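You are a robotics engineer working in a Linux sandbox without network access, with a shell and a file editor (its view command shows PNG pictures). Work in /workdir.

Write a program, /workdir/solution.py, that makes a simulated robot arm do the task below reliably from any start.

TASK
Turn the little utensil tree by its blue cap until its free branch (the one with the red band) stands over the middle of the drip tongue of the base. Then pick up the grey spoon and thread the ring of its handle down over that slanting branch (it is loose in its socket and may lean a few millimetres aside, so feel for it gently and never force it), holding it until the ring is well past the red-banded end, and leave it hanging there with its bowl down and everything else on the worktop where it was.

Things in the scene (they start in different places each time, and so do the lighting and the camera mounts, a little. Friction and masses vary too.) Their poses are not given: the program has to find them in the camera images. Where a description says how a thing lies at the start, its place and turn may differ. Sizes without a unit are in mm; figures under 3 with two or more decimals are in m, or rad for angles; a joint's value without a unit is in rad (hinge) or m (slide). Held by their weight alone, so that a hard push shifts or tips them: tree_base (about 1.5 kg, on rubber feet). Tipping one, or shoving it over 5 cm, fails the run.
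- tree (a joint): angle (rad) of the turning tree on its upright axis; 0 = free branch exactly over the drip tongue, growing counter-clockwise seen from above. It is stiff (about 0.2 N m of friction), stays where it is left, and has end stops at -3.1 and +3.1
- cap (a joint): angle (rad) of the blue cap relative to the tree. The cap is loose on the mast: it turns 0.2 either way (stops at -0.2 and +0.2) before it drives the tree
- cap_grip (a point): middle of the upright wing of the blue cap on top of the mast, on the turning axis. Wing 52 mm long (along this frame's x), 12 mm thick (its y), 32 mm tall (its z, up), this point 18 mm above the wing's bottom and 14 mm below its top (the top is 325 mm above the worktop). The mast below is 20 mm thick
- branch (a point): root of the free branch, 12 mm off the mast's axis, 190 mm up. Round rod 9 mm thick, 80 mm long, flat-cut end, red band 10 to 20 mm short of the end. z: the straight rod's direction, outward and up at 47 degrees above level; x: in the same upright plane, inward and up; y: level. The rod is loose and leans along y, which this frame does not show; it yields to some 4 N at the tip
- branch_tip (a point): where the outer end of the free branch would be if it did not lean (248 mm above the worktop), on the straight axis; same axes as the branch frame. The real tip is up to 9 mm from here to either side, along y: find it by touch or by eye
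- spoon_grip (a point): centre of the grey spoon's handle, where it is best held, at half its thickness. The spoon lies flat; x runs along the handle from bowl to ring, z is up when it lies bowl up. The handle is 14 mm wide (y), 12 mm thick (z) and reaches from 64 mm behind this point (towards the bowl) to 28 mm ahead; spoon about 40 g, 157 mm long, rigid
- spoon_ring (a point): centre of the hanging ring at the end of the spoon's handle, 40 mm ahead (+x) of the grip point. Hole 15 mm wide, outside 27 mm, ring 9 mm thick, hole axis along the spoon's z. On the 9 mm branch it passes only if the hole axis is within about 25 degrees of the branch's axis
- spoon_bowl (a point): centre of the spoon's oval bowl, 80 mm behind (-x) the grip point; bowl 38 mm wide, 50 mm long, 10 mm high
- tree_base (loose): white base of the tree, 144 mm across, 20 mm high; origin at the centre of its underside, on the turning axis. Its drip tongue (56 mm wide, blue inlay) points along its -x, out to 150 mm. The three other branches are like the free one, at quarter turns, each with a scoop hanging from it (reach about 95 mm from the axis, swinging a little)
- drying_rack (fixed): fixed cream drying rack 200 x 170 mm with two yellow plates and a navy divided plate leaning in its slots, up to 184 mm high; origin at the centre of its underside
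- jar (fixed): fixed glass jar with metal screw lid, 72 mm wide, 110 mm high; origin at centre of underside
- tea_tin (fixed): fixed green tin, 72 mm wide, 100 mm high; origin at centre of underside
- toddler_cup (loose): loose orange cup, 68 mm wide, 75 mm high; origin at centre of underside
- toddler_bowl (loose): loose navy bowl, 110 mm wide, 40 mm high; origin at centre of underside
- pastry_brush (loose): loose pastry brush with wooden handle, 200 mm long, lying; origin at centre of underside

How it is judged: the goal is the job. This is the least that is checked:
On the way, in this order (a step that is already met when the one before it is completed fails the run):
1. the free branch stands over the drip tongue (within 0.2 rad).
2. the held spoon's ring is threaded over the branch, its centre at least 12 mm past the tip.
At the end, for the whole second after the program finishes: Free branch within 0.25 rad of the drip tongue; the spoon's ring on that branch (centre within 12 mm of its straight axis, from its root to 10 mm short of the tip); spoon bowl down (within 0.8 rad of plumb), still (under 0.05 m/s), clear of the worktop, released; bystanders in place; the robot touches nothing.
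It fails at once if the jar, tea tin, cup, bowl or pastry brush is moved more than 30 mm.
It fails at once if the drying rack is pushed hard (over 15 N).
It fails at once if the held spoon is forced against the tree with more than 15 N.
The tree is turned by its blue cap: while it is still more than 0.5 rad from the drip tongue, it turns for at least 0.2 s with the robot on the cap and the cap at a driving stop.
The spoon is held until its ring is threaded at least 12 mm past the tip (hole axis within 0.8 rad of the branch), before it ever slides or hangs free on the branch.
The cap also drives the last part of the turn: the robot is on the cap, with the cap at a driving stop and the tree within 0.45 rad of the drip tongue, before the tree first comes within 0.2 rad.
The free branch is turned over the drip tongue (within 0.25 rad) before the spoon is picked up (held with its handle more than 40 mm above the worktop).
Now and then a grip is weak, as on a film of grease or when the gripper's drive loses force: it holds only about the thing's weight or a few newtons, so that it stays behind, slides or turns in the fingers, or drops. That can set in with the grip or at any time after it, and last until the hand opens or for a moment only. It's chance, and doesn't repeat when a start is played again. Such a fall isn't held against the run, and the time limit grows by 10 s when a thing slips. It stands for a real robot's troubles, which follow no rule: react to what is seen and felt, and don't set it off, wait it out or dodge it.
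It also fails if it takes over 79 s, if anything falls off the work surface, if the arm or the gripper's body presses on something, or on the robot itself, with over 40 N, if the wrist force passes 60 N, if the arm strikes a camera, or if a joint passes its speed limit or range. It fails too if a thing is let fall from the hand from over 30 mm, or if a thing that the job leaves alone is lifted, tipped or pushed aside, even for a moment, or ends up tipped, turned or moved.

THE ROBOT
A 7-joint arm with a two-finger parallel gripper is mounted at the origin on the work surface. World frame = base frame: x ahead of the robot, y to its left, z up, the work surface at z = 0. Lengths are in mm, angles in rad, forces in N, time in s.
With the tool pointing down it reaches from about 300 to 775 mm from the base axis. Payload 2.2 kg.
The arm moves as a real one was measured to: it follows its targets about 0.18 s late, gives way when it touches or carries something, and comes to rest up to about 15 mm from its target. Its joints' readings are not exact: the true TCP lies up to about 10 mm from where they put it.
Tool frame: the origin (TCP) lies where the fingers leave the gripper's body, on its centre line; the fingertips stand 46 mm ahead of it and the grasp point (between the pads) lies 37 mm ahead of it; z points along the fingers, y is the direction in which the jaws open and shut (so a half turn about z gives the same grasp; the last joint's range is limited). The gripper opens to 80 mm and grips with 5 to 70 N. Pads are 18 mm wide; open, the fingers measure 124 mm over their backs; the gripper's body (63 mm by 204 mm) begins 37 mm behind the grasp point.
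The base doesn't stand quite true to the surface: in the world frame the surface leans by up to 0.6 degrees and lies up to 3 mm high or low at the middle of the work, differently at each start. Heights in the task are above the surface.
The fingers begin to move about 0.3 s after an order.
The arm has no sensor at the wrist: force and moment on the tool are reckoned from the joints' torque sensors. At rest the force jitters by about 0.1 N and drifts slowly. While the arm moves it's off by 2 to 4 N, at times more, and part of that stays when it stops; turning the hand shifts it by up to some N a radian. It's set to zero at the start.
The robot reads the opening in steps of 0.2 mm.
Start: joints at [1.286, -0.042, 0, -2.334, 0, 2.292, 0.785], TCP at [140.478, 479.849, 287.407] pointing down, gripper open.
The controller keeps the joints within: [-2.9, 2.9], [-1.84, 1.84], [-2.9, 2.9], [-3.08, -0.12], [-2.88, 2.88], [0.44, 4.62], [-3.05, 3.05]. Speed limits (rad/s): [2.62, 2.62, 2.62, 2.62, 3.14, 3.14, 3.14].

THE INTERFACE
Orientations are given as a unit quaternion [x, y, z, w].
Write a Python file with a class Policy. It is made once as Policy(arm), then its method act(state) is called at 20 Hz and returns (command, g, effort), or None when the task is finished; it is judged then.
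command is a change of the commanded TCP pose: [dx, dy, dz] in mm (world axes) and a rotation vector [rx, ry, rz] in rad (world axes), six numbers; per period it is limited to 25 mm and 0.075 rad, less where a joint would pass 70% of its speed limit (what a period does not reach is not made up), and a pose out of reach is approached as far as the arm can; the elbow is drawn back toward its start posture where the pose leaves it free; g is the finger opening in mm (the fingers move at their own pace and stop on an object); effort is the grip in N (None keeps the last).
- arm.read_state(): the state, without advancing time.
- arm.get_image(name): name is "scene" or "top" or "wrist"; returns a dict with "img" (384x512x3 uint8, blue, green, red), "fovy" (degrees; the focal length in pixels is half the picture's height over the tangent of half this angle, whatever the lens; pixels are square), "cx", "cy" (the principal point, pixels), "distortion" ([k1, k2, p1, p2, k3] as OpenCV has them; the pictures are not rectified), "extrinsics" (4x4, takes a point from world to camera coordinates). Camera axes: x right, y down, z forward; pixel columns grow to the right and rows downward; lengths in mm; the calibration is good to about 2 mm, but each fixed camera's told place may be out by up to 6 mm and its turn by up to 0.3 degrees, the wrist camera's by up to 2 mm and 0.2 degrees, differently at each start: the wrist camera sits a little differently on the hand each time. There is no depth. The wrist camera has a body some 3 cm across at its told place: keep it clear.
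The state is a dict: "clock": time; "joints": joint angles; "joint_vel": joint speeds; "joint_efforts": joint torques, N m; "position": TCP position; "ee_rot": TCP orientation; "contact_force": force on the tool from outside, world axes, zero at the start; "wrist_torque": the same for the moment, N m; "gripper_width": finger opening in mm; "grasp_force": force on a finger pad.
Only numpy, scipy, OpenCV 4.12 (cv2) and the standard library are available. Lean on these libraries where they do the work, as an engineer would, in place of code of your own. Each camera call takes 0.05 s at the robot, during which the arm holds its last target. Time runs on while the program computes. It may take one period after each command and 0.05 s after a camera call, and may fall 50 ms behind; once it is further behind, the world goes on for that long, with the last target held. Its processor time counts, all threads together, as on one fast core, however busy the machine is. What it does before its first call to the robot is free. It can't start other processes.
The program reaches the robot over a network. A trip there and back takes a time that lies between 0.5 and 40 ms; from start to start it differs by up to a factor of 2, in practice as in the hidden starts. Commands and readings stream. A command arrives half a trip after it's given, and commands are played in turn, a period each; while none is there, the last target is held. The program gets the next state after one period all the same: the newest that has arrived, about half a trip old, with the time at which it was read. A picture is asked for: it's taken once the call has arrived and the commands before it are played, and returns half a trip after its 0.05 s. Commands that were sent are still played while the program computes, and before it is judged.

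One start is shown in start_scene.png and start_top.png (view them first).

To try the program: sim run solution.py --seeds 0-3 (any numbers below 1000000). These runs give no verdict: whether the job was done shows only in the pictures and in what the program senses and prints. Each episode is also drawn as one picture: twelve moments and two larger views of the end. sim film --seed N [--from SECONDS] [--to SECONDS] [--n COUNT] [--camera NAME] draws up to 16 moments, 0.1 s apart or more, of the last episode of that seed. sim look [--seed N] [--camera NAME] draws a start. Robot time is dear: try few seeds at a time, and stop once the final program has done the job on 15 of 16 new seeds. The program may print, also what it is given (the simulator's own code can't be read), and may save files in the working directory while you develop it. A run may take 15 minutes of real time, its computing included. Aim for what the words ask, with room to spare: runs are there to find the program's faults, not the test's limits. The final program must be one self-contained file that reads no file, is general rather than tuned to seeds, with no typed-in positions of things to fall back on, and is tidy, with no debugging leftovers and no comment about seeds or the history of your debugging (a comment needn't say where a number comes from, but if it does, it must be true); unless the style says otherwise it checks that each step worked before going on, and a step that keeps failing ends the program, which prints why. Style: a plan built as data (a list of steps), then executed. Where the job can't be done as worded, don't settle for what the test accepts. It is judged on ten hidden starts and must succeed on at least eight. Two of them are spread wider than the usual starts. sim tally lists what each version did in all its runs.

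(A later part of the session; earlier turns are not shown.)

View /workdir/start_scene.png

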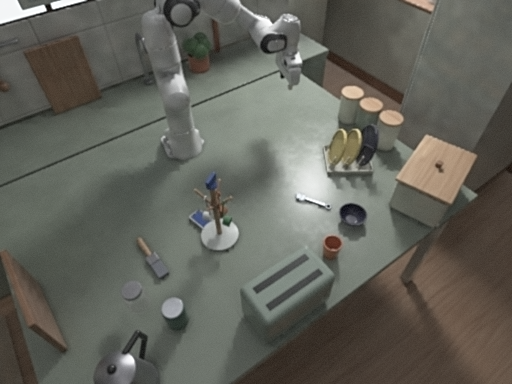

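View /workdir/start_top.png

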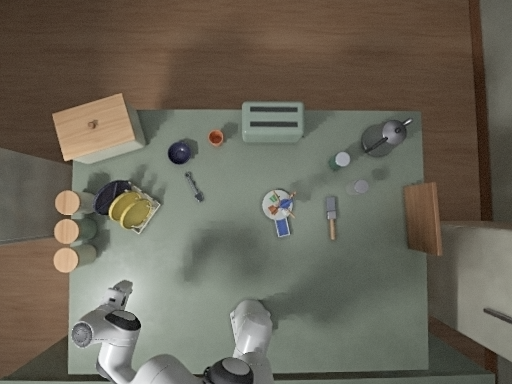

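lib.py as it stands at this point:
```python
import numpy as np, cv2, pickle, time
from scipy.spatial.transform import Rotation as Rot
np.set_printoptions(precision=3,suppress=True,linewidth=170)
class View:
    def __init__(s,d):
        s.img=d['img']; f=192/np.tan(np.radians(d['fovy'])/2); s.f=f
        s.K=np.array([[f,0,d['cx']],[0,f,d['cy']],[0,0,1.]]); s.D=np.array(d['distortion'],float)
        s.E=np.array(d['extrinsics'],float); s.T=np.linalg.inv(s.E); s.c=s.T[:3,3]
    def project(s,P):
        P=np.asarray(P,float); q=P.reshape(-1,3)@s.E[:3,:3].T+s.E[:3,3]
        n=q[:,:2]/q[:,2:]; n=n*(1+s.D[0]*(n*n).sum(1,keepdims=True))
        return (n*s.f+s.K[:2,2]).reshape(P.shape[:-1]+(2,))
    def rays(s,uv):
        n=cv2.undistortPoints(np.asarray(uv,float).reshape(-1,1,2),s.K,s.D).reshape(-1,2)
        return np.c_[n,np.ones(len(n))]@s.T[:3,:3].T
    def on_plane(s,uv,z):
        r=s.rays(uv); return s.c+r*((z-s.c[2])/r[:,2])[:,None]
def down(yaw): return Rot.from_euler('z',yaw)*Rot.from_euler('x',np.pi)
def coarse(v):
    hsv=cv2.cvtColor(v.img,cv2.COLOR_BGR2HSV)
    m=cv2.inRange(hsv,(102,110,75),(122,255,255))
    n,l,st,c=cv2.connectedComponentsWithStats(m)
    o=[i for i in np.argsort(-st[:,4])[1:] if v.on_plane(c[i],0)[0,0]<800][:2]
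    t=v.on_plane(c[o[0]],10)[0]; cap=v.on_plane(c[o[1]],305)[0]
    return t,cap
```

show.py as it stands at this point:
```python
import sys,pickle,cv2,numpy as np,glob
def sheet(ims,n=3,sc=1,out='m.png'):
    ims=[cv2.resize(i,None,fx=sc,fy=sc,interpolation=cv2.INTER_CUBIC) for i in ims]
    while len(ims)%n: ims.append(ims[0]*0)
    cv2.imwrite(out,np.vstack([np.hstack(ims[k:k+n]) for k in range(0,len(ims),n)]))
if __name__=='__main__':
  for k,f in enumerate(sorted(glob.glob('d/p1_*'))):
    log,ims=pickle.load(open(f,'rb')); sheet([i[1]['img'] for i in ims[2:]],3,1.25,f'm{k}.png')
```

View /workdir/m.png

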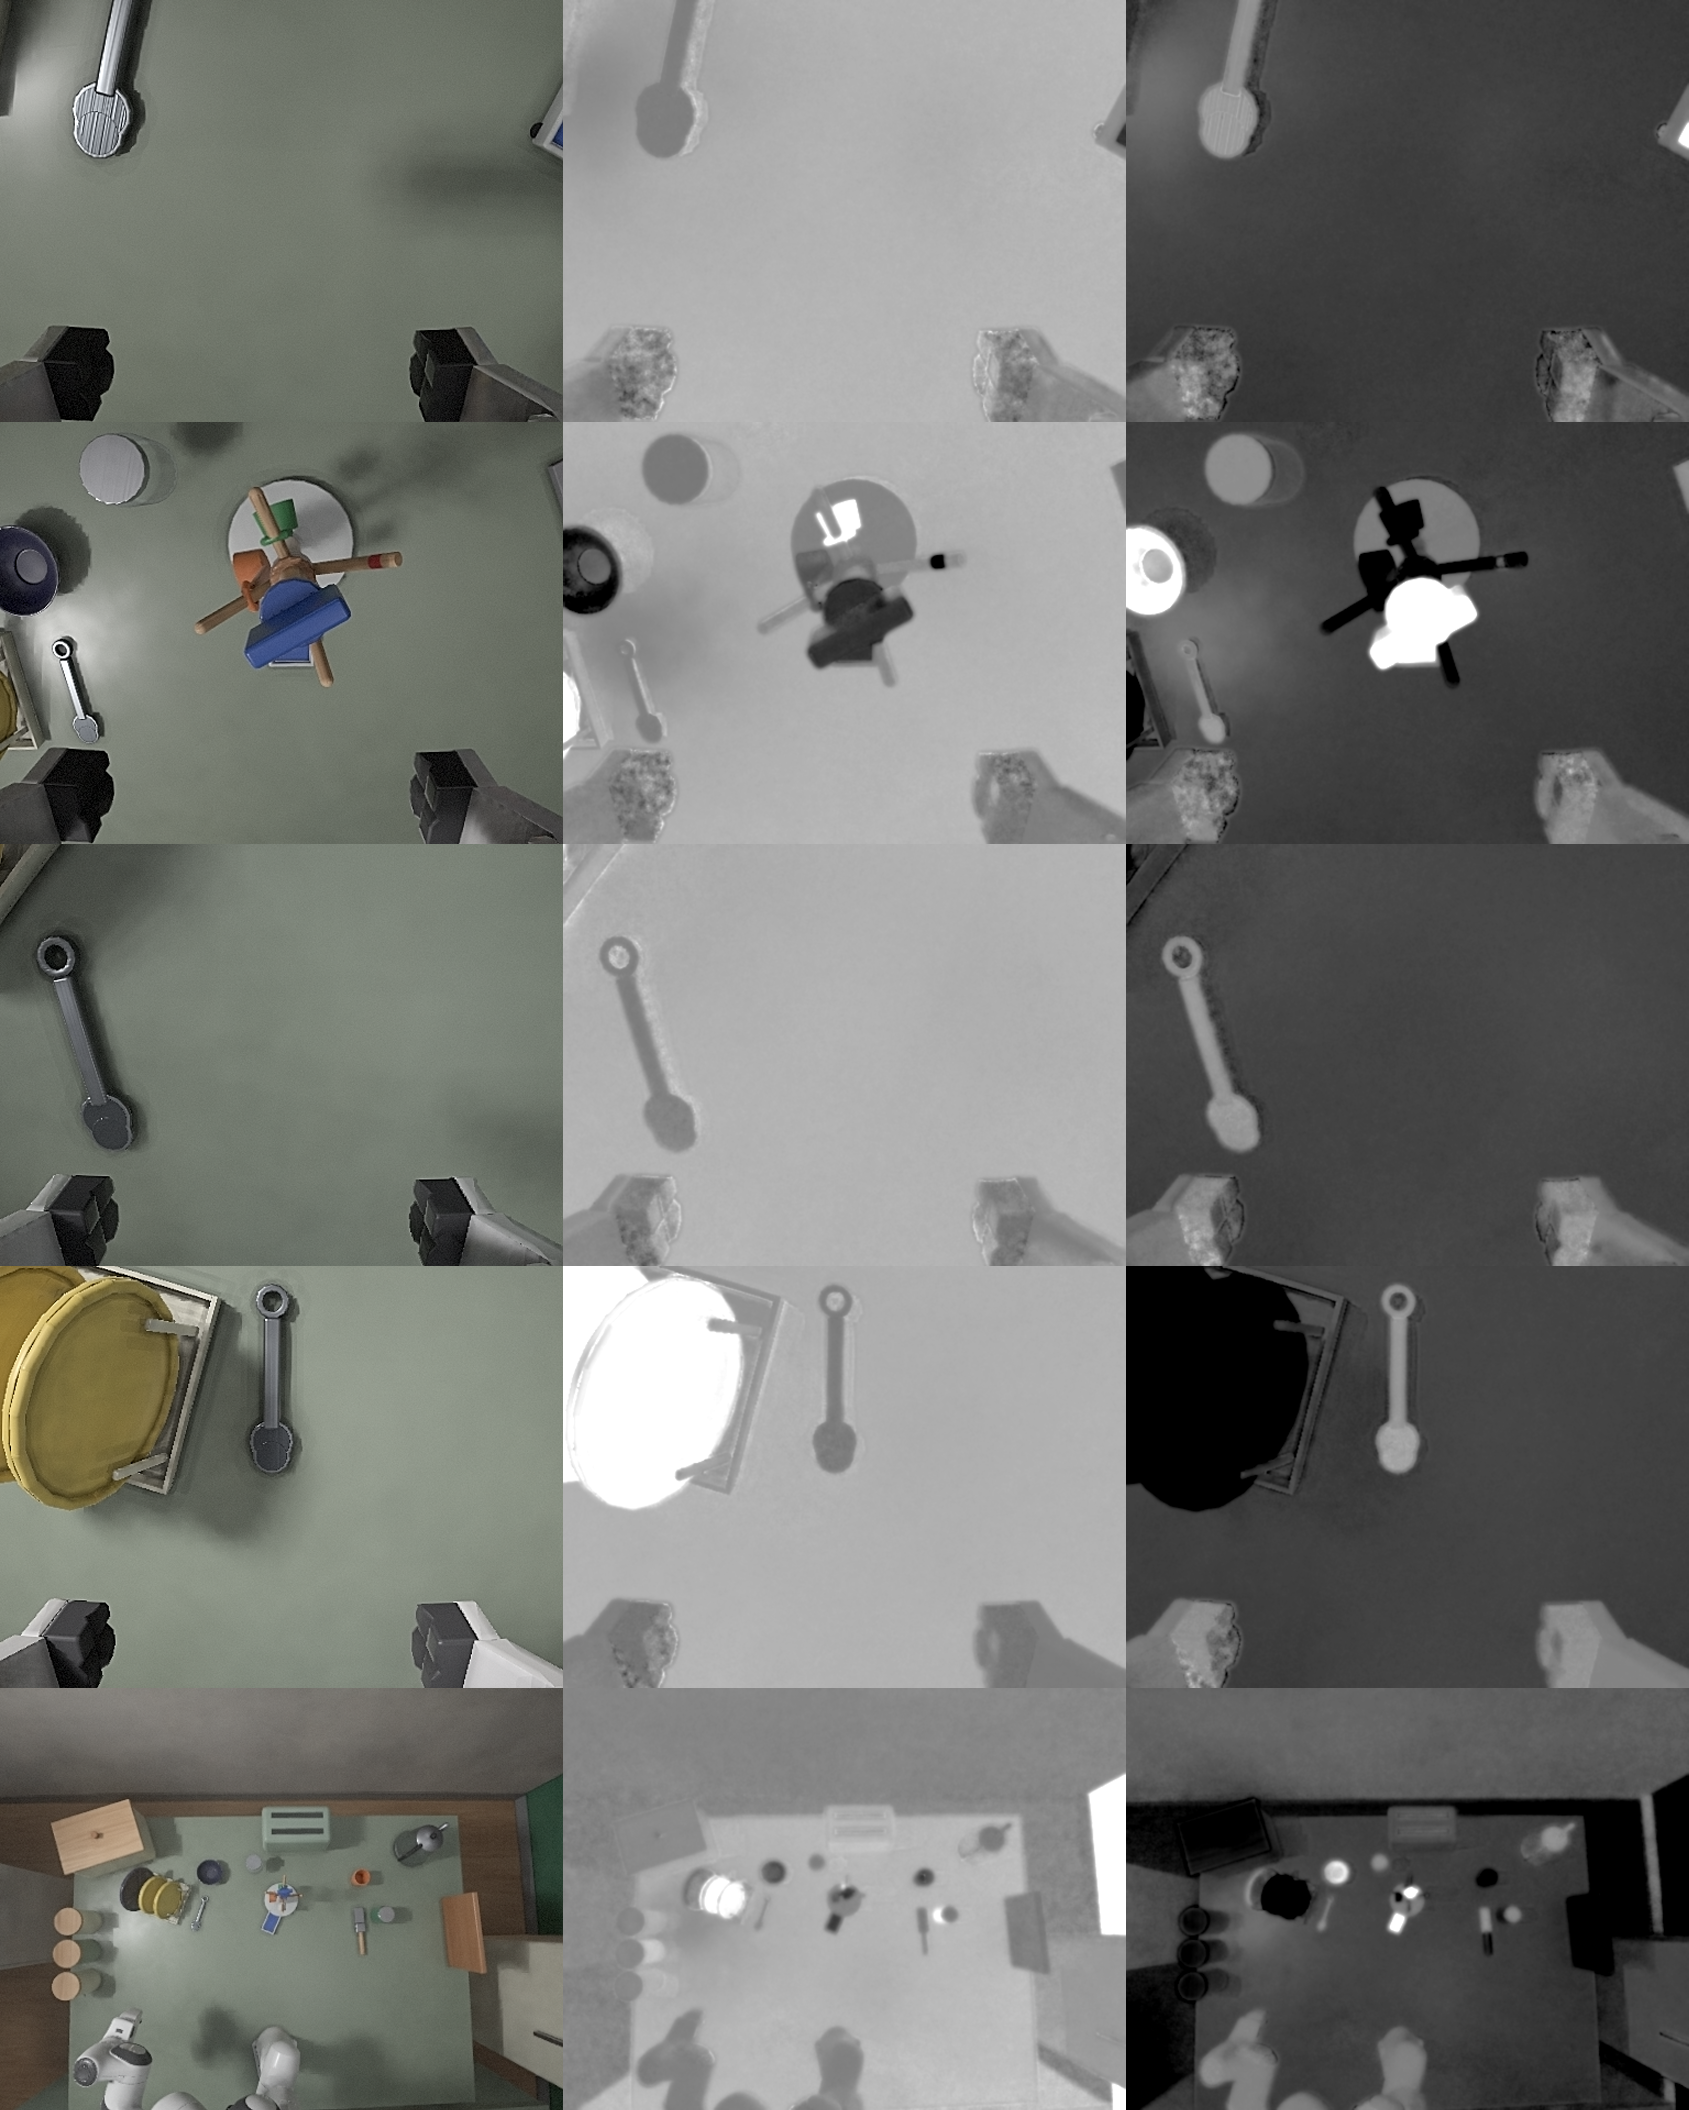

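```bash
cd /workdir; cat > a9.py <<'E'
from lib import *; import glob; from show import sheet
from scipy.optimize import minimize
ims=pickle.load(open(glob.glob('d/p2_*')[0],'rb'))[1]; V=[View(i[1]) for i in ims[2:6]]
def tri(obs):
    A=0;b=0
    for k,u,v in obs:
        r=V[k].rays([((u-922*(k%2))/1.8,(v-691*(k//2))/1.8)])[0]; r/=np.linalg.norm(r); M=np.eye(3)-np.outer(r,r); A=A+M; b=b+M@V[k].c
    return np.linalg.solve(A,b)
c1=tri([(0,360,50),(1,1438,278),(2,503,900),(3,1443,937)]); c2=tri([(0,275,375),(1,1342,556),(2,83,862),(3,1075,908)])
ey=(c1-c2)*[1,1,0];print(c1,c2,np.linalg.norm(ey));ey/=np.linalg.norm(ey); ex=np.array([ey[1],-ey[0],0]); o=(c1+c2)/2*[1,1,0]-100*ex
M=np.c_[ex,ey,[0,0,1]]
print('peg',(tri([(0,242,96),(1,1360,360),(2,415,815),(3,1376,788)])-o)@M,(tri([(0,190,342),(2,68,792),(3,1104,776)])-o)@M,(tri([(0,322,106),(2,430,866)])-o)@M, o,ex)
def yel(v): return cv2.inRange(cv2.cvtColor(v.img,40),(19,120,50),(34,255,255))>0
Y=[yel(v) for v in V]; a=np.linspace(0,6.283,32)
def ren(p,v):
    x1,x2,z,r,l,t=p; m=np.zeros((384,512),np.uint8)
    for x in (x1,x2):
        P=np.vstack([np.c_[x-r*np.sin(a)*np.sin(l/100)+s*t,r*np.cos(a),z+r*np.sin(a)*np.cos(l/100)] for s in (-.5,.5)])@M.T+o
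        q=P@v.E[:3,:3].T+v.E[:3,3]; P=P[np.linalg.norm(q[:,:2],axis=1)<1.2*q[:,2]]
        if len(P)>2: cv2.fillConvexPoly(m,cv2.convexHull((v.project(P)*16).astype(np.int32)),1,shift=4)
    return m>0
r=minimize(lambda p:sum((ren(p,v)^y).sum() for v,y in zip(V,Y)),[60,5,88,80,20,8],method='Powell'); print(r.x,r.fun)
sheet([np.where((ren(r.x,v)^y)[...,None],(0,0,255),v.img).astype(np.uint8) for v,y in zip(V,Y)],2)
E
python3 a9.py
```

View /workdir/m.png

```text
[545.214 292.382  19.03 ] [378.607 342.696  17.466] 174.03923950559584
peg [69.242 54.309 77.661] [ 68.57  -58.393  74.783] [89.479 57.106 27.532] [490.82  413.269   0.   ] [-0.289 -0.957  0.   ]
[58.935 -0.888 88.383 75.611 23.809  7.153] 23660
```

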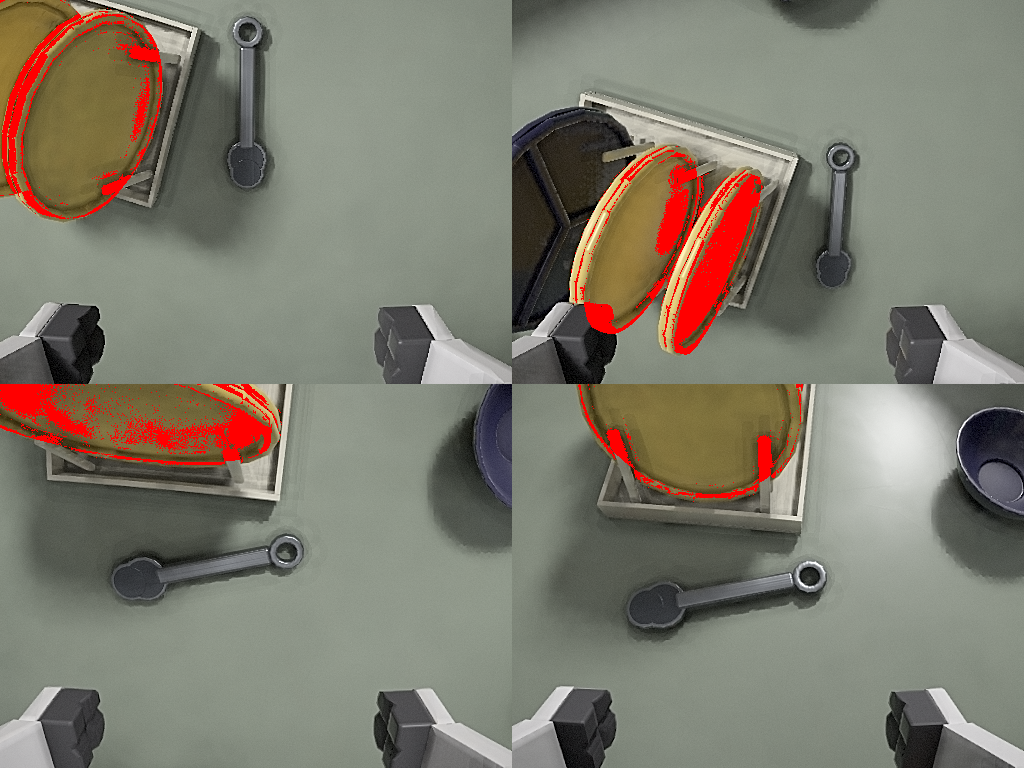

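```bash
cd /workdir; cat > vis.py <<'E'
"""Turn the utensil tree by its cap, then hang the spoon on the tree's free branch.

Lengths are in mm, angles in rad, forces in N.  A pose is a 4x4 matrix.
"""
import cv2
import numpy as np
from scipy.optimize import least_squares, minimize
from scipy.spatial.transform import Rotation

X, Y, Z = np.eye(3)


# ---------------------------------------------------------------- geometry

def pose(position=(0, 0, 0), rotvec=(0, 0, 0)):
    T = np.eye(4)
    T[:3, :3] = Rotation.from_rotvec(rotvec).as_matrix()
    T[:3, 3] = position
    return T


def turn(axis, angle):
    return pose(rotvec=axis * angle)


def apply(T, points):
    return np.asarray(points) @ T[:3, :3].T + T[:3, 3]


def inv(T):
    return np.linalg.inv(T)


def twist(a, b):
    """The shift and the rotation vector, in world axes, that take pose a to pose b."""
    return np.r_[b[:3, 3] - a[:3, 3], Rotation.from_matrix(b[:3, :3] @ a[:3, :3].T).as_rotvec()]


def moved(T, change):
    """Pose T after a twist."""
    T_new = pose(rotvec=change[3:]) @ T
    T_new[:3, 3] = T[:3, 3] + change[:3]
    return T_new


def wrap(angle):
    return (angle + np.pi) % (2 * np.pi) - np.pi


def bearing(vector):
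    return np.arctan2(vector[1], vector[0])


def circle(radius, count=32):
    a = np.linspace(0, 2 * np.pi, count, endpoint=False)
    return radius * np.c_[np.cos(a), np.sin(a), np.zeros(count)]


def grid(*axes):
    return np.stack(np.meshgrid(*axes, indexing="ij"), -1).reshape(-1, len(axes)).astype(float)


# ---------------------------------------------------------------- pictures

class View:
    """A picture with its calibration."""

    def __init__(self, shot):
        self.bgr = shot["img"]
        self.height, self.width = self.bgr.shape[:2]
        self.focal = self.height / 2 / np.tan(np.radians(shot["fovy"]) / 2)
        self.K = np.array([[self.focal, 0, shot["cx"]], [0, self.focal, shot["cy"]], [0, 0, 1]])
        self.distortion = np.asarray(shot["distortion"], float)
        self.camera = inv(np.asarray(shot["extrinsics"], float))

    def project(self, points):
        local = (np.reshape(points, (-1, 3)) - self.camera[:3, 3]) @ self.camera[:3, :3]
        flat = np.clip(local[:, :2] / np.maximum(local[:, 2:], 1), -1, 1)
        flat *= 1 + self.distortion[0] * np.sum(flat ** 2, axis=1, keepdims=True)
        return flat * self.focal + self.K[:2, 2]

    def on_plane(self, pixels, height):
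        """Where the rays through the pixels meet a level plane."""
        flat = cv2.undistortPoints(np.reshape(pixels, (-1, 1, 2)).astype(float), self.K, self.distortion)[:, 0]
        rays = np.c_[flat, np.ones(len(flat))] @ self.camera[:3, :3].T
        return self.camera[:3, 3] + rays * (height - self.camera[2, 3]) / rays[:, 2:]

    def mask(self, *ranges):
        hsv = cv2.cvtColor(self.bgr, cv2.COLOR_BGR2HSV)
        return np.max([cv2.inRange(hsv, *r) for r in ranges], axis=0)

    def blobs(self, *ranges, least):
        """Pixel coordinates of each patch of a colour, largest first."""
        count, labels, stats, _ = cv2.connectedComponentsWithStats(self.mask(*ranges))
        order = [i for i in 1 + np.argsort(-stats[1:, cv2.CC_STAT_AREA]) if stats[i, cv2.CC_STAT_AREA] >= least]
        return [np.argwhere(labels == i)[:, ::-1].astype(float) for i in order]

    def blueness(self):
        """Blue against green: tells the grey spoon from the worktop, in shade as in glare."""
        blue, green, _ = cv2.split(cv2.GaussianBlur(self.bgr.astype(np.float32), (0, 0), 0.7) + 8)
        return np.log(blue / green)

    def draw(self, *solids):
        """Silhouette of convex solids, each given by points."""
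        image = np.zeros((self.height, self.width), np.uint8)
        for solid in solids:
            cv2.fillConvexPoly(image, cv2.convexHull(np.int32(self.project(solid) * 16)), 255, cv2.LINE_AA, 4)
        return image


def sample(image, pixels, outside=np.nan):
    return cv2.remap(image, pixels.astype(np.float32), None, cv2.INTER_LINEAR, borderValue=outside)


BLUE = (102, 110, 70), (122, 255, 255)
YELLOW = (19, 95, 50), (34, 255, 255)


def within_reach(point):
    return point[0] > 0 and 250 < np.hypot(*point[:2]) < 850


def spot_tree(view):
    """Rough pose of the tree's base, from the blue cap and the blue inlay of the tongue."""
    blobs = [b for b in view.blobs(BLUE, least=20) if within_reach(view.on_plane(b.mean(0), 0)[0])]
    pairs = []
    for inlay in blobs:
        for cap in blobs:
            if cap is not inlay:
                axis = view.on_plane(cap.mean(0), 305)[0] * (1, 1, 0)
                offset = axis - view.on_plane(inlay.mean(0), 10)[0] * (1, 1, 0)
                misfit = abs(np.linalg.norm(offset) - 108) + 30 * (len(cap) > len(inlay))
                pairs.append((misfit, pose(axis, Z * bearing(offset))))
    misfit, base = min(pairs, key=lambda pair: pair[0], default=(np.inf, None))
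    return base if misfit < 45 else None


def spot_rack(view):
    """Pose of the drying rack (x: the way its plates face), from the two yellow plates."""
    blobs = [b for b in view.blobs(YELLOW, least=150) if within_reach(view.on_plane(b.mean(0), 90)[0])]
    if not blobs:
        return None
    seen = np.zeros((view.height, view.width), np.uint8)
    cv2.fillPoly(seen, [cv2.convexHull(np.int32(blobs[0]))], 255)
    plate = apply(turn(Y, np.pi / 2 - 0.25), np.r_[circle(78) + 5 * Z, circle(78) - 5 * Z])
    plates = [plate + (x, 0, 88) for x in (57, -2)]
    centre = view.on_plane(blobs[0].mean(0), 88)[0] * (1, 1, 0)

    def rack(p):
        return pose(centre + (p[0], p[1], 0), Z * p[2] / 100) @ pose(-28 * X)

    def misfit(p):
        return cv2.norm(view.draw(*[apply(rack(p), plate) for plate in plates]), seen, cv2.NORM_L1)

    start = min(grid([0], [0], np.arange(0, 628, 20)), key=misfit)
    simplex = start + np.r_[[np.zeros(3)], 12 * np.eye(3)]
    return rack(minimize(misfit, start, method="Nelder-Mead",
                         options=dict(initial_simplex=simplex, xatol=1, fatol=500)).x)


def spot_spoons(view, centre, span, step):
    """Likely poses of a spoon lying within span of centre, with their scores, best first.

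    The worktop is redrawn from straight above, step mm to the pixel, and matched with the spoon's outline.
    """
    ticks = np.arange(-span - 100, span + 100, step)
    size = len(ticks)
    plane = grid(ticks, ticks, [6]) + centre * (1, 1, 0)
    pixels = view.project(plane).reshape(size, size, 2).transpose(1, 0, 2)
    blueness = view.blueness()
    worktop = float(np.median(blueness))
    plan = np.clip(sample(blueness, pixels, worktop) - worktop, -0.05, 0.25)

    x, y = np.meshgrid(np.arange(-96, 96.1, step), np.arange(-32, 32.1, step))
    x = x - 25
    from_ring = np.hypot(x - 40, y)
    shape = ((abs(y) < 7) & (abs(x + 18) < 46) | (abs(from_ring - 10.5) < 3)
             | (np.hypot((x + 80) / 25, y / 19) < 1))
    blur = 1.2 * view.camera[2, 3] / view.focal / step
    template = cv2.GaussianBlur(shape.astype(np.float32), (0, 0), blur)

    found = []
    for angle in np.arange(0, 360, 6):
        warp = cv2.getRotationMatrix2D((size / 2, size / 2), float(angle), 1)
        turned = cv2.warpAffine(plan, warp, (size, size))
        _, score, _, corner = cv2.minMaxLoc(cv2.matchTemplate(turned + GRAIN[:size, :size], template, cv2.TM_CCOEFF_NORMED))
        grip = cv2.invertAffineTransform(warp) @ (corner[0] + 121 / step, corner[1] + 32 / step, 1)
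        found.append((score, pose(np.r_[centre[:2] + ticks[0] + step * grip, 6], Z * np.radians(angle))))
    return sorted(found, key=lambda f: -f[0])
GRAIN=np.random.default_rng(0).normal(0,.005,(600,600)).astype(np.float32)
E
cat > a10.py <<'E'
from vis import *; import pickle,glob,time; from show import sheet
np.set_printoptions(precision=2,suppress=True,linewidth=170)
d=pickle.load(open(sorted(glob.glob('d/start_*'))[0],'rb'))['top']; out=[];R=[]
for s in range(100):
    d['img']=cv2.imread(f'd/top_{s}.png'); v=View(d); t=time.time()
    b=spot_tree(v); r=spot_rack(v); t1=time.time(); f=spot_spoons(v,np.array([480,100,0.]),340,4.); sp=f[0][1]
    oth=max([a for a,p in f if np.linalg.norm(p[:3,3]-sp[:3,3])>100]); flip=max([0]+[a for a,p in f if np.linalg.norm(p[:3,3]-sp[:3,3])<100 and p[:3,0]@sp[:3,0]<0])
    print(s,b[:2,3].round(),'%.2f'%bearing(b[:3,0]),'sp',sp[:2,3].round(),'%.2f'%bearing(sp[:3,0]),np.array([f[0][0],oth,flip]),'rack',apply(inv(r),apply(sp,[-20,0,0]))[:2].round(),'%.2f'%wrap(bearing(sp[:3,0])-bearing(r[:3,1])),'tree',apply(inv(sp),b[:3,3])[:2].round(),'%.2f %.2f'%(t1-t,time.time()-t1))
    R.append((b,r,sp)); im=cv2.resize(v.bgr,None,fx=1.5,fy=1.5)
    for T,P in ((b,[[0,0,10],[-150,0,10]]),(r,[[100,85,18],[100,-85,18],[-100,-85,18],[-100,85,18]]),(sp,[[40,0,0],[-80,15,0],[-80,-15,0]])):
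        cv2.polylines(im,[np.int32(v.project(apply(T,P))*1.5)],True,(0,0,255))
    out.append(im[210:390,160:520])
pickle.dump(R,open('layouts.pkl','wb')); sheet(out[:40],5)
E
OMP_NUM_THREADS=1 python3 a10.py
```

View /workdir/m.png

```text
0 [ 590. -223.] -0.52 sp [565. 188.] 0.21 [0.94 0.67 0.7 ] rack [229. 132.] 0.72 tree [ -61. -407.] 0.01 0.05
1 [607. -54.] 0.20 sp [521. 167.] 0.42 [0.94 0.75 0.  ] rack [357. 217.] 0.97 tree [ -12. -237.] 0.01 0.05
2 [ 630. -158.] -0.53 sp [520. 164.] -0.10 [0.93 0.64 0.73] rack [ 221. -134.] -0.67 tree [ 143. -309.] 0.01 0.04
3 [ 668. -280.] -0.08 sp [587. 193.] -0.10 [0.93 0.68 0.72] rack [245. 136.] 0.55 tree [ 129. -462.] 0.01 0.05
4 [562. -21.] -0.44 sp [473. 197.] 0.21 [0.95 0.67 0.74] rack [281.  11.] 0.58 tree [  42. -231.] 0.01 0.05
5 [516.  25.] -0.38 sp [481. 180.] 0.00 [0.94 0.68 0.  ] rack [393.  42.] 0.28 tree [  35. -155.] 0.01 0.05
Traceback (most recent call last):
  File "/workdir/a10.py", line 8, in <module>
    print(s,b[:2,3].round(),'%.2f'%bearing(b[:3,0]),'sp',sp[:2,3].round(),'%.2f'%bearing(sp[:3,0]),np.array([f[0][0],oth,flip]),'rack',apply(inv(r),apply(sp,[-20,0,0]))[:2].round(),'%.2f'%wrap(bearing(sp[:3,0])-bearing(r[:3,1])),'tree',apply(inv(sp),b[:3,3])[:2].round(),'%.2f %.2f'%(t1-t,time.time()-t1))
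            ~^^^^^^
TypeError: 'NoneType' object is not subscriptable
```

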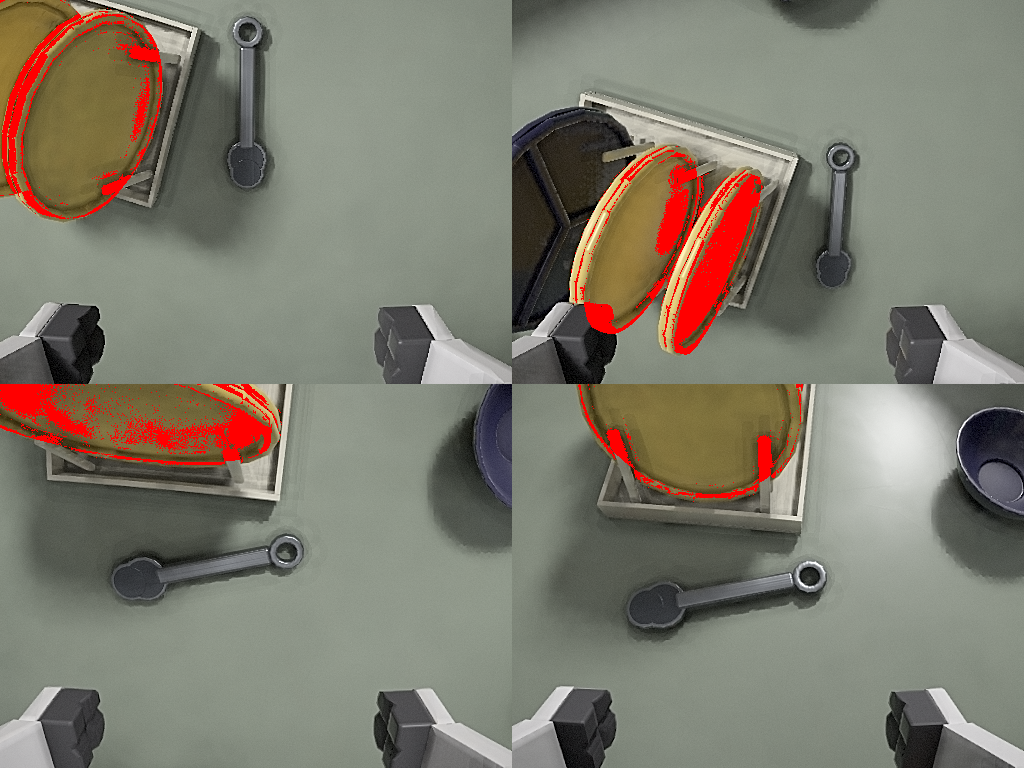

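```bash
cd /workdir; python3 - <<'E'
s=open('vis.py').read()
s=s.replace("BLUE = (102, 110, 70), (122, 255, 255)","BLUE = (102, 75, 60), (120, 255, 255)").replace("least=20)","least=12)")
s=s.replace('''        return cv2.norm(view.draw(*[apply(rack(p), plate) for plate in plates]), seen, cv2.NORM_L1)
''','''        yellow = view.draw(*[apply(rack(p), plate) for plate in plates[:2]])
        navy = view.draw(apply(rack(p), plates[2])) & ~yellow
        return cv2.norm(yellow, seen, cv2.NORM_L1) - cv2.norm(navy & dark, cv2.NORM_L1) / 2
''').replace("for x in (57, -2)]","for x in (57, -2, -61)]\n    dark = view.mask(DARK)").replace("YELLOW = (","DARK = (0, 0, 0), (180, 255, 70)\nYELLOW = (")
open('vis.py','w').write(s)
E
OMP_NUM_THREADS=1 python3 a10.py
```

View /workdir/m.png

```text
0 [ 590. -225.] -0.53 sp [565. 188.] 0.21 [0.94 0.67 0.7 ] rack [231. 131.] 0.71 tree [ -60. -409.] 0.02 0.05
1 [609. -55.] 0.21 sp [521. 167.] 0.42 [0.94 0.75 0.  ] rack [368. 201.] 0.93 tree [ -10. -238.] 0.02 0.05
2 [ 631. -160.] -0.54 sp [520. 164.] -0.10 [0.93 0.64 0.73] rack [203. 159.] 0.66 tree [ 144. -310.] 0.02 0.04
3 [ 669. -282.] -0.09 sp [587. 193.] -0.10 [0.93 0.68 0.72] rack [246. 135.] 0.55 tree [ 131. -464.] 0.02 0.05
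4 [562. -21.] -0.44 sp [473. 197.] 0.21 [0.95 0.67 0.74] rack [281.  23.] 0.62 tree [  42. -231.] 0.02 0.05
5 [517.  26.] -0.36 sp [481. 180.] 0.00 [0.94 0.68 0.  ] rack [395.  35.] 0.26 tree [  36. -154.] 0.02 0.05
6 [ 487. -199.] -0.27 sp [592. 324.] -0.31 [0.92 0.69 0.  ] rack [159. 101.] 0.10 tree [  62. -530.] 0.02 0.05
7 [ 666. -189.] -0.35 sp [559. 309.] -0.10 [0.93 0.66 0.72] rack [187. 103.] 0.39 tree [ 158. -484.] 0.01 0.05
8 [ 578. -100.] -0.02 sp [625.  94.] -0.63 [0.94 0.66 0.68] rack [368. 257.] -0.15 tree [  75. -184.] 0.02 0.04
9 [ 653. -126.] 0.09 sp [621.  72.] 0.00 [0.93 0.64 0.67] rack [439. 217.] 0.23 tree [  32. -198.] 0.02 0.05
10 [ 664. -170.] -0.52 sp [604. 187.] 0.31 [0.91 0.64 0.74] rack [239. 145.] 0.71 tree [ -54. -357.] 0.02 0.04
11 [ 533. -250.] -0.46 sp [468. 340.] 0.10 [0.92 0.68 0.75] rack [187. -36.] 0.95 tree [   3. -594.] 0.02 0.05
12 [612.  -7.] -0.46 sp [557. 368.] -0.42 [0.93 0.66 0.68] rack [146.  96.] 0.31 tree [ 203. -321.] 0.02 0.04
13 [576. -69.] -0.34 sp [537. 268.] 0.00 [0.94 0.65 0.72] rack [220.  76.] 0.42 tree [  39. -337.] 0.01 0.05
14 [690. -21.] 0.09 sp [486. 307.] 0.52 [0.95 0.67 0.67] rack [271.  49.] 1.06 tree [  12. -386.] 0.02 0.05
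15 [ 585. -207.] -0.51 sp [611.  90.] 0.10 [0.92 0.7  0.72] rack [190. 287.] 1.00 tree [ -57. -293.] 0.02 0.05
16 [ 526. -153.] -0.17 sp [586. 188.] -0.21 [0.94 0.69 0.73] rack [194.  52.] 0.35 tree [  12. -346.] 0.02 0.05
17 [ 509. -253.] -0.29 sp [509. 253.] -0.21 [0.95 0.66 0.71] rack [255.  10.] 0.24 tree [ 104. -495.] 0.01 0.05
18 [672. 235.] -2.84 sp [533. 252.] 0.00 [0.93 0.67 0.72] rack [150.  43.] 0.36 tree [139. -17.] 0.02 0.05
19 [480. -48.] -0.51 sp [518. 228.] 0.52 [0.94 0.64 0.72] rack [339. 174.] 0.97 tree [-171. -220.] 0.02 0.05
20 [ 555. -102.] -0.23 sp [659. 146.] -0.10 [0.94 0.65 0.69] rack [105. 250.] 0.76 tree [ -78. -257.] 0.02 0.04
21 [592. -20.] -0.53 sp [566. 337.] -0.31 [0.95 0.66 0.71] rack [177.   1.] 0.08 tree [ 134. -331.] 0.02 0.05
22 [ 628. -185.] 0.01 sp [595. 222.] 0.52 [0.93 0.67 0.67] rack [112. 184.] 1.25 tree [-175. -369.] 0.02 0.04
23 [684. -45.] -0.53 sp [625. 228.] 0.00 [0.94 0.69 0.66] rack [153. 208.] 0.65 tree [  59. -273.] 0.02 0.05
24 [638. -82.] -0.19 sp [553. 216.] 0.00 [0.95 0.67 0.7 ] rack [170.  88.] 0.64 tree [  85. -298.] 0.01 0.05
25 [ 510. -286.] -0.19 sp [578. 156.] 0.52 [0.93 0.67 0.74] rack [206. 180.] 1.30 tree [-280. -350.] 0.02 0.04
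26 [ 598. -156.] -0.05 sp [452. 293.] 0.31 [0.92 0.65 0.74] rack [297.  57.] 0.91 tree [  -0. -472.] 0.02 0.04
27 [ 541. -268.] -0.33 sp [470. 266.] 0.21 [0.96 0.72 0.71] rack [270.  54.] 0.64 tree [ -42. -537.] 0.01 0.05
28 [510. -34.] -0.49 sp [585. 206.] -0.42 [0.94 0.68 0.69] rack [207. 101.] 0.11 tree [  29. -250.] 0.02 0.05
29 [ 581. -104.] -0.25 sp [427. 268.] 0.84 [0.95 0.64 0.7 ] rack [305.  -7.] 1.47 tree [-173. -364.] 0.02 0.05
30 [ 498. -147.] -0.02 sp [489. 245.] -0.42 [0.93 0.65 0.7 ] rack [249.  70.] 0.18 tree [ 168. -354.] 0.02 0.05
31 [ 600. -143.] -0.26 sp [376. 410.] 0.52 [0.94 0.74 0.66] rack [202. -89.] 1.20 tree [ -82. -591.] 0.02 0.04
32 [603.  -4.] -0.28 sp [641. 164.] -0.10 [0.92 0.65 0.  ] rack [297. 245.] 0.42 tree [ -20. -170.] 0.01 0.05
33 [ 533. -149.] -0.37 sp [478. 305.] -0.10 [0.93 0.66 0.64] rack [228.  97.] 0.59 tree [ 102. -446.] 0.01 0.05
34 [461.   2.] -0.11 sp [524. 228.] 0.31 [0.93 0.63 0.71] rack [282. 120.] 0.84 tree [-130. -196.] 0.01 0.04
35 [599. -50.] 0.23 sp [567. 145.] 0.31 [0.93 0.63 0.76] rack [186. 230.] 1.17 tree [ -30. -196.] 0.02 0.05
36 [674. -38.] -0.34 sp [667. 223.] -0.42 [0.93 0.66 0.68] rack [216. 228.] 0.20 tree [ 113. -235.] 0.02 0.05
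37 [577. -47.] 0.02 sp [521.  92.] 0.00 [0.95 0.66 0.7 ] rack [280. 179.] 0.50 tree [  56. -139.] 0.02 0.05
38 [ 635. -229.] -0.07 sp [555. 286.] -0.42 [0.91 0.64 0.74] rack [126. 150.] 0.32 tree [ 283. -438.] 0.02 0.05
39 [ 653. -175.] -0.33 sp [507. 163.] 0.31 [0.93 0.67 0.68] rack [236. 159.] 1.18 tree [  34. -367.] 0.02 0.05
40 [ 607. -139.] -0.45 sp [503. 116.] -0.94 [0.92 0.7  0.  ] rack [269. 149.] 0.06 tree [266. -66.] 0.02 0.04
41 [ 621. -107.] 0.09 sp [608. 297.] 0.42 [0.95 0.66 0.71] rack [172.  85.] 0.84 tree [-152. -375.] 0.02 0.05
42 [ 706. -158.] -0.14 sp [616. 158.] -0.10 [0.95 0.66 0.71] rack [267. 132.] 0.69 tree [ 123. -305.] 0.02 0.05
43 [ 512. -179.] 0.11 sp [527. 102.] 0.31 [0.94 0.66 0.71] rack [277. 147.] 1.03 tree [-100. -263.] 0.02 0.05
44 [ 589. -105.] 0.23 sp [404. 353.] 1.05 [0.93 0.67 0.68] rack [203. -78.] 1.38 tree [-304. -389.] 0.02 0.05
45 [ 570. -173.] 0.11 sp [498. 243.] 0.10 [0.94 0.69 0.68] rack [253. -63.] 0.37 tree [  28. -421.] 0.02 0.05
46 [ 569. -281.] -0.06 sp [563. 118.] 0.21 [0.93 0.64 0.73] rack [421. 142.] 0.51 tree [ -78. -391.] 0.02 0.04
47 [632. -95.] -0.45 sp [550. 113.] 0.42 [0.94 0.65 0.7 ] rack [308.  91.] 0.87 tree [ -10. -224.] 0.02 0.05
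48 [ 627. -205.] -0.01 sp [445. 185.] -0.73 [0.94 0.7  0.68] rack [246.  77.] -0.07 tree [ 396. -168.] 0.02 0.05
49 [510. -26.] 0.01 sp [559. 306.] 0.63 [0.79 0.68 0.66] rack [263.  94.] 0.84 tree [-235. -240.] 0.02 0.05
50 [513. -35.] 0.22 sp [533. 321.] 0.63 [0.94 0.63 0.72] rack [211. 173.] 1.28 tree [-226. -276.] 0.02 0.05
51 [ 572. -263.] -0.42 sp [655. 168.] 0.63 [0.93 0.71 0.67] rack [165. 307.] 1.33 tree [-320. -300.] 0.02 0.05
52 [ 551. -180.] -0.59 sp [449. 244.] 0.52 [0.95 0.66 0.7 ] rack [310. -24.] 0.86 tree [-124. -418.] 0.02 0.05
53 [ 636. -162.] 0.15 sp [453. 384.] 0.00 [0.94 0.68 0.74] rack [207.  31.] 0.56 tree [ 183. -546.] 0.02 0.05
54 [ 516. -206.] -0.12 sp [455. 320.] 0.21 [0.87 0.67 0.  ] rack [ 188. -130.] 0.55 tree [ -49. -526.] 0.02 0.05
55 [557. -35.] -0.41 sp [508. 183.] 0.10 [0.95 0.66 0.72] rack [328.  96.] 0.60 tree [  26. -222.] 0.02 0.04
56 [ 617. -142.] 0.07 sp [441. 302.] -0.31 [0.92 0.63 0.72] rack [196. -72.] -0.03 tree [ 304. -368.] 0.02 0.05
57 [550. -50.] -0.24 sp [573. 244.] -0.21 [0.95 0.67 0.73] rack [197.  64.] 0.46 tree [  39. -293.] 0.02 0.04
58 [640.  -4.] -0.29 sp [557. 184.] 0.10 [0.94 0.72 0.75] rack [258. 185.] 0.65 tree [  63. -196.] 0.02 0.04
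59 [ 622. -101.] -0.32 sp [627. 266.] -0.10 [0.94 0.68 0.69] rack [158. 175.] 0.36 tree [  33. -365.] 0.02 0.05
60 [ 481. -277.] 0.24 sp [556. 287.] 0.42 [0.94 0.63 0.74] rack [178. 119.] 0.94 tree [-298. -485.] 0.02 0.05
61 [502. -52.] -0.01 sp [549. 232.] 0.42 [0.94 0.66 0.7 ] rack [213.  51.] 1.15 tree [-159. -240.] 0.02 0.05
62 [ 606. -124.] -0.37 sp [616. 268.] 0.63 [0.96 0.65 0.71] rack [101. 238.] 1.32 tree [-239. -311.] 0.02 0.05
63 [515.   1.] -0.19 sp [603. 103.] -0.52 [0.91 0.68 0.66] rack [272. 251.] 0.22 tree [ -25. -132.] 0.02 0.05
64 [522. -21.] -0.24 sp [420. 251.] -0.10 [0.96 0.66 0.7 ] rack [237. -46.] 0.26 tree [ 130. -260.] 0.02 0.05
65 [ 451. -243.] -0.40 sp [525.  92.] -0.63 [0.95 0.66 0.71] rack [378. 167.] -0.26 tree [ 137. -314.] 0.02 0.05
66 [ 564. -226.] -0.03 sp [609. 302.] 0.31 [0.94 0.63 0.71] rack [118. 192.] 1.02 tree [-206. -488.] 0.02 0.05
67 [ 538. -249.] -0.34 sp [530. 310.] -0.21 [0.93 0.69 0.  ] rack [144.  76.] 0.21 tree [ 124. -545.] 0.02 0.05
68 [550.  -2.] 0.07 sp [508. 178.] -0.63 [0.95 0.66 0.75] rack [206.  81.] 0.04 tree [ 140. -122.] 0.02 0.05
69 [ 636. -127.] 0.04 sp [536. 174.] 0.52 [0.94 0.67 0.73] rack [150. 206.] 1.46 tree [ -63. -310.] 0.02 0.05
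70 [ 550. -197.] 0.17 sp [439. 299.] -0.52 [0.93 0.66 0.68] rack [160. -59.] 0.15 tree [ 345. -374.] 0.02 0.05
71 [ 702. -169.] -0.03 sp [525. 278.] 0.42 [0.94 0.65 0.76] rack [284.  93.] 0.69 tree [ -20. -480.] 0.02 0.05
72 [ 526. -236.] -0.43 sp [468. 142.] 0.21 [0.93 0.64 0.75] rack [359. 114.] 0.79 tree [ -22. -382.] 0.02 0.07
73 [ 649. -190.] 0.26 sp [455. 135.] -0.94 [0.94 0.68 0.  ] rack [261. 147.] -0.14 tree [377. -34.] 0.02 0.05
74 [ 503. -202.] -0.05 sp [477. 348.] 0.00 [0.95 0.64 0.75] rack [194. -58.] 0.53 tree [  26. -550.] 0.02 0.05
75 [ 491. -187.] 0.04 sp [544. 225.] -0.21 [0.93 0.69 0.  ] rack [211.   1.] 0.37 tree [  34. -415.] 0.02 0.05
76 [688. -69.] -0.02 sp [608. 257.] -0.42 [0.93 0.69 0.74] rack [143. 131.] 0.37 tree [ 206. -266.] 0.02 0.05
77 [ 516. -133.] -0.28 sp [541.  88.] 0.00 [0.94 0.66 0.71] rack [316. 128.] 0.65 tree [ -25. -221.] 0.02 0.05
78 [531. -40.] 0.10 sp [427. 310.] 0.73 [0.94 0.65 0.71] rack [ 242. -100.] 1.23 tree [-156. -330.] 0.02 0.05
79 [ 532. -164.] -0.49 sp [617.  51.] -0.31 [0.9  0.63 0.64] rack [464. 232.] 0.02 tree [ -14. -231.] 0.02 0.05
80 [ 556. -159.] -0.06 sp [762. 438.] -1.47 [0.67 0.65 0.  ] rack [-65. 100.] -1.03 tree [ 572. -268.] 0.02 0.05
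81 [532. -52.] -0.02 sp [554. 291.] 0.42 [0.94 0.68 0.73] rack [228. 146.] 0.91 tree [-159. -304.] 0.02 0.05
82 [650. -16.] 0.26 sp [606. 122.] -0.31 [0.94 0.67 0.67] rack [269. 291.] 0.37 tree [  85. -118.] 0.02 0.05
83 [ 614. -178.] -0.25 sp [575. 243.] 0.10 [0.93 0.65 0.67] rack [161. 123.] 0.81 tree [  -5. -423.] 0.02 0.05
84 [695.  -6.] 0.07 sp [565. 284.] -0.10 [0.95 0.66 0.67] rack [143. 157.] 0.55 tree [ 160. -275.] 0.02 0.05
85 [627. -38.] -0.17 sp [511. 216.] -0.52 [0.93 0.69 0.67] rack [231.  20.] -0.01 tree [ 227. -162.] 0.02 0.05
86 [ 543. -162.] -0.26 sp [442. 321.] -0.21 [0.93 0.63 0.72] rack [248.  16.] 0.06 tree [ 199. -451.] 0.02 0.05
87 [ 687. -145.] -0.20 sp [523. 244.] 0.31 [0.95 0.67 0.72] rack [274.  74.] 0.50 tree [  36. -421.] 0.02 0.05
88 [627. -18.] 0.01 sp [475. 224.] -0.31 [0.93 0.65 0.66] rack [256. -55.] 0.25 tree [ 219. -183.] 0.02 0.05
89 [ 499. -140.] -0.56 sp [622. 111.] -0.21 [0.91 0.7  0.65] rack [278.  73.] 0.36 tree [ -68. -271.] 0.02 0.05
90 [587. -95.] -0.20 sp [478. 329.] -0.42 [0.92 0.65 0.74] rack [186.  23.] -0.09 tree [ 272. -343.] 0.02 0.05
91 [595. -29.] -0.24 sp [605. 127.] -0.21 [0.95 0.66 0.69] rack [283. 268.] 0.38 tree [  22. -154.] 0.02 0.05
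92 [ 629. -281.] -0.30 sp [505. 138.] -0.84 [0.93 0.64 0.67] rack [281. 171.] -0.18 tree [ 393. -188.] 0.02 0.05
93 [ 573. -222.] -0.25 sp [499. 157.] 0.52 [0.94 0.67 0.7 ] rack [413.  44.] 0.84 tree [-126. -365.] 0.02 0.05
94 [527.   1.] -0.63 sp [593. 332.] 0.00 [0.95 0.69 0.75] rack [148. 122.] 0.45 tree [ -66. -331.] 0.02 0.04
95 [533. -35.] -0.33 sp [639. 147.] -0.63 [0.91 0.65 0.76] rack [205. 175.] 0.29 tree [  22. -210.] 0.02 0.05
96 [ 651. -165.] -0.19 sp [509. 311.] 0.31 [0.95 0.66 0.7 ] rack [204. 102.] 0.77 tree [ -12. -497.] 0.02 0.05
97 [ 584. -171.] 0.15 sp [503. 255.] 0.73 [0.92 0.69 0.77] rack [200. 154.] 1.57 tree [-225. -371.] 0.02 0.05
98 [ 532. -135.] -0.38 sp [578. 138.] -0.63 [0.94 0.65 0.7 ] rack [282. 247.] -0.07 tree [ 123. -248.] 0.02 0.05
99 [646. -43.] 0.15 sp [597. 247.] 0.31 [0.93 0.69 0.  ] rack [135. 190.] 0.94 tree [ -44. -291.] 0.02 0.05
```

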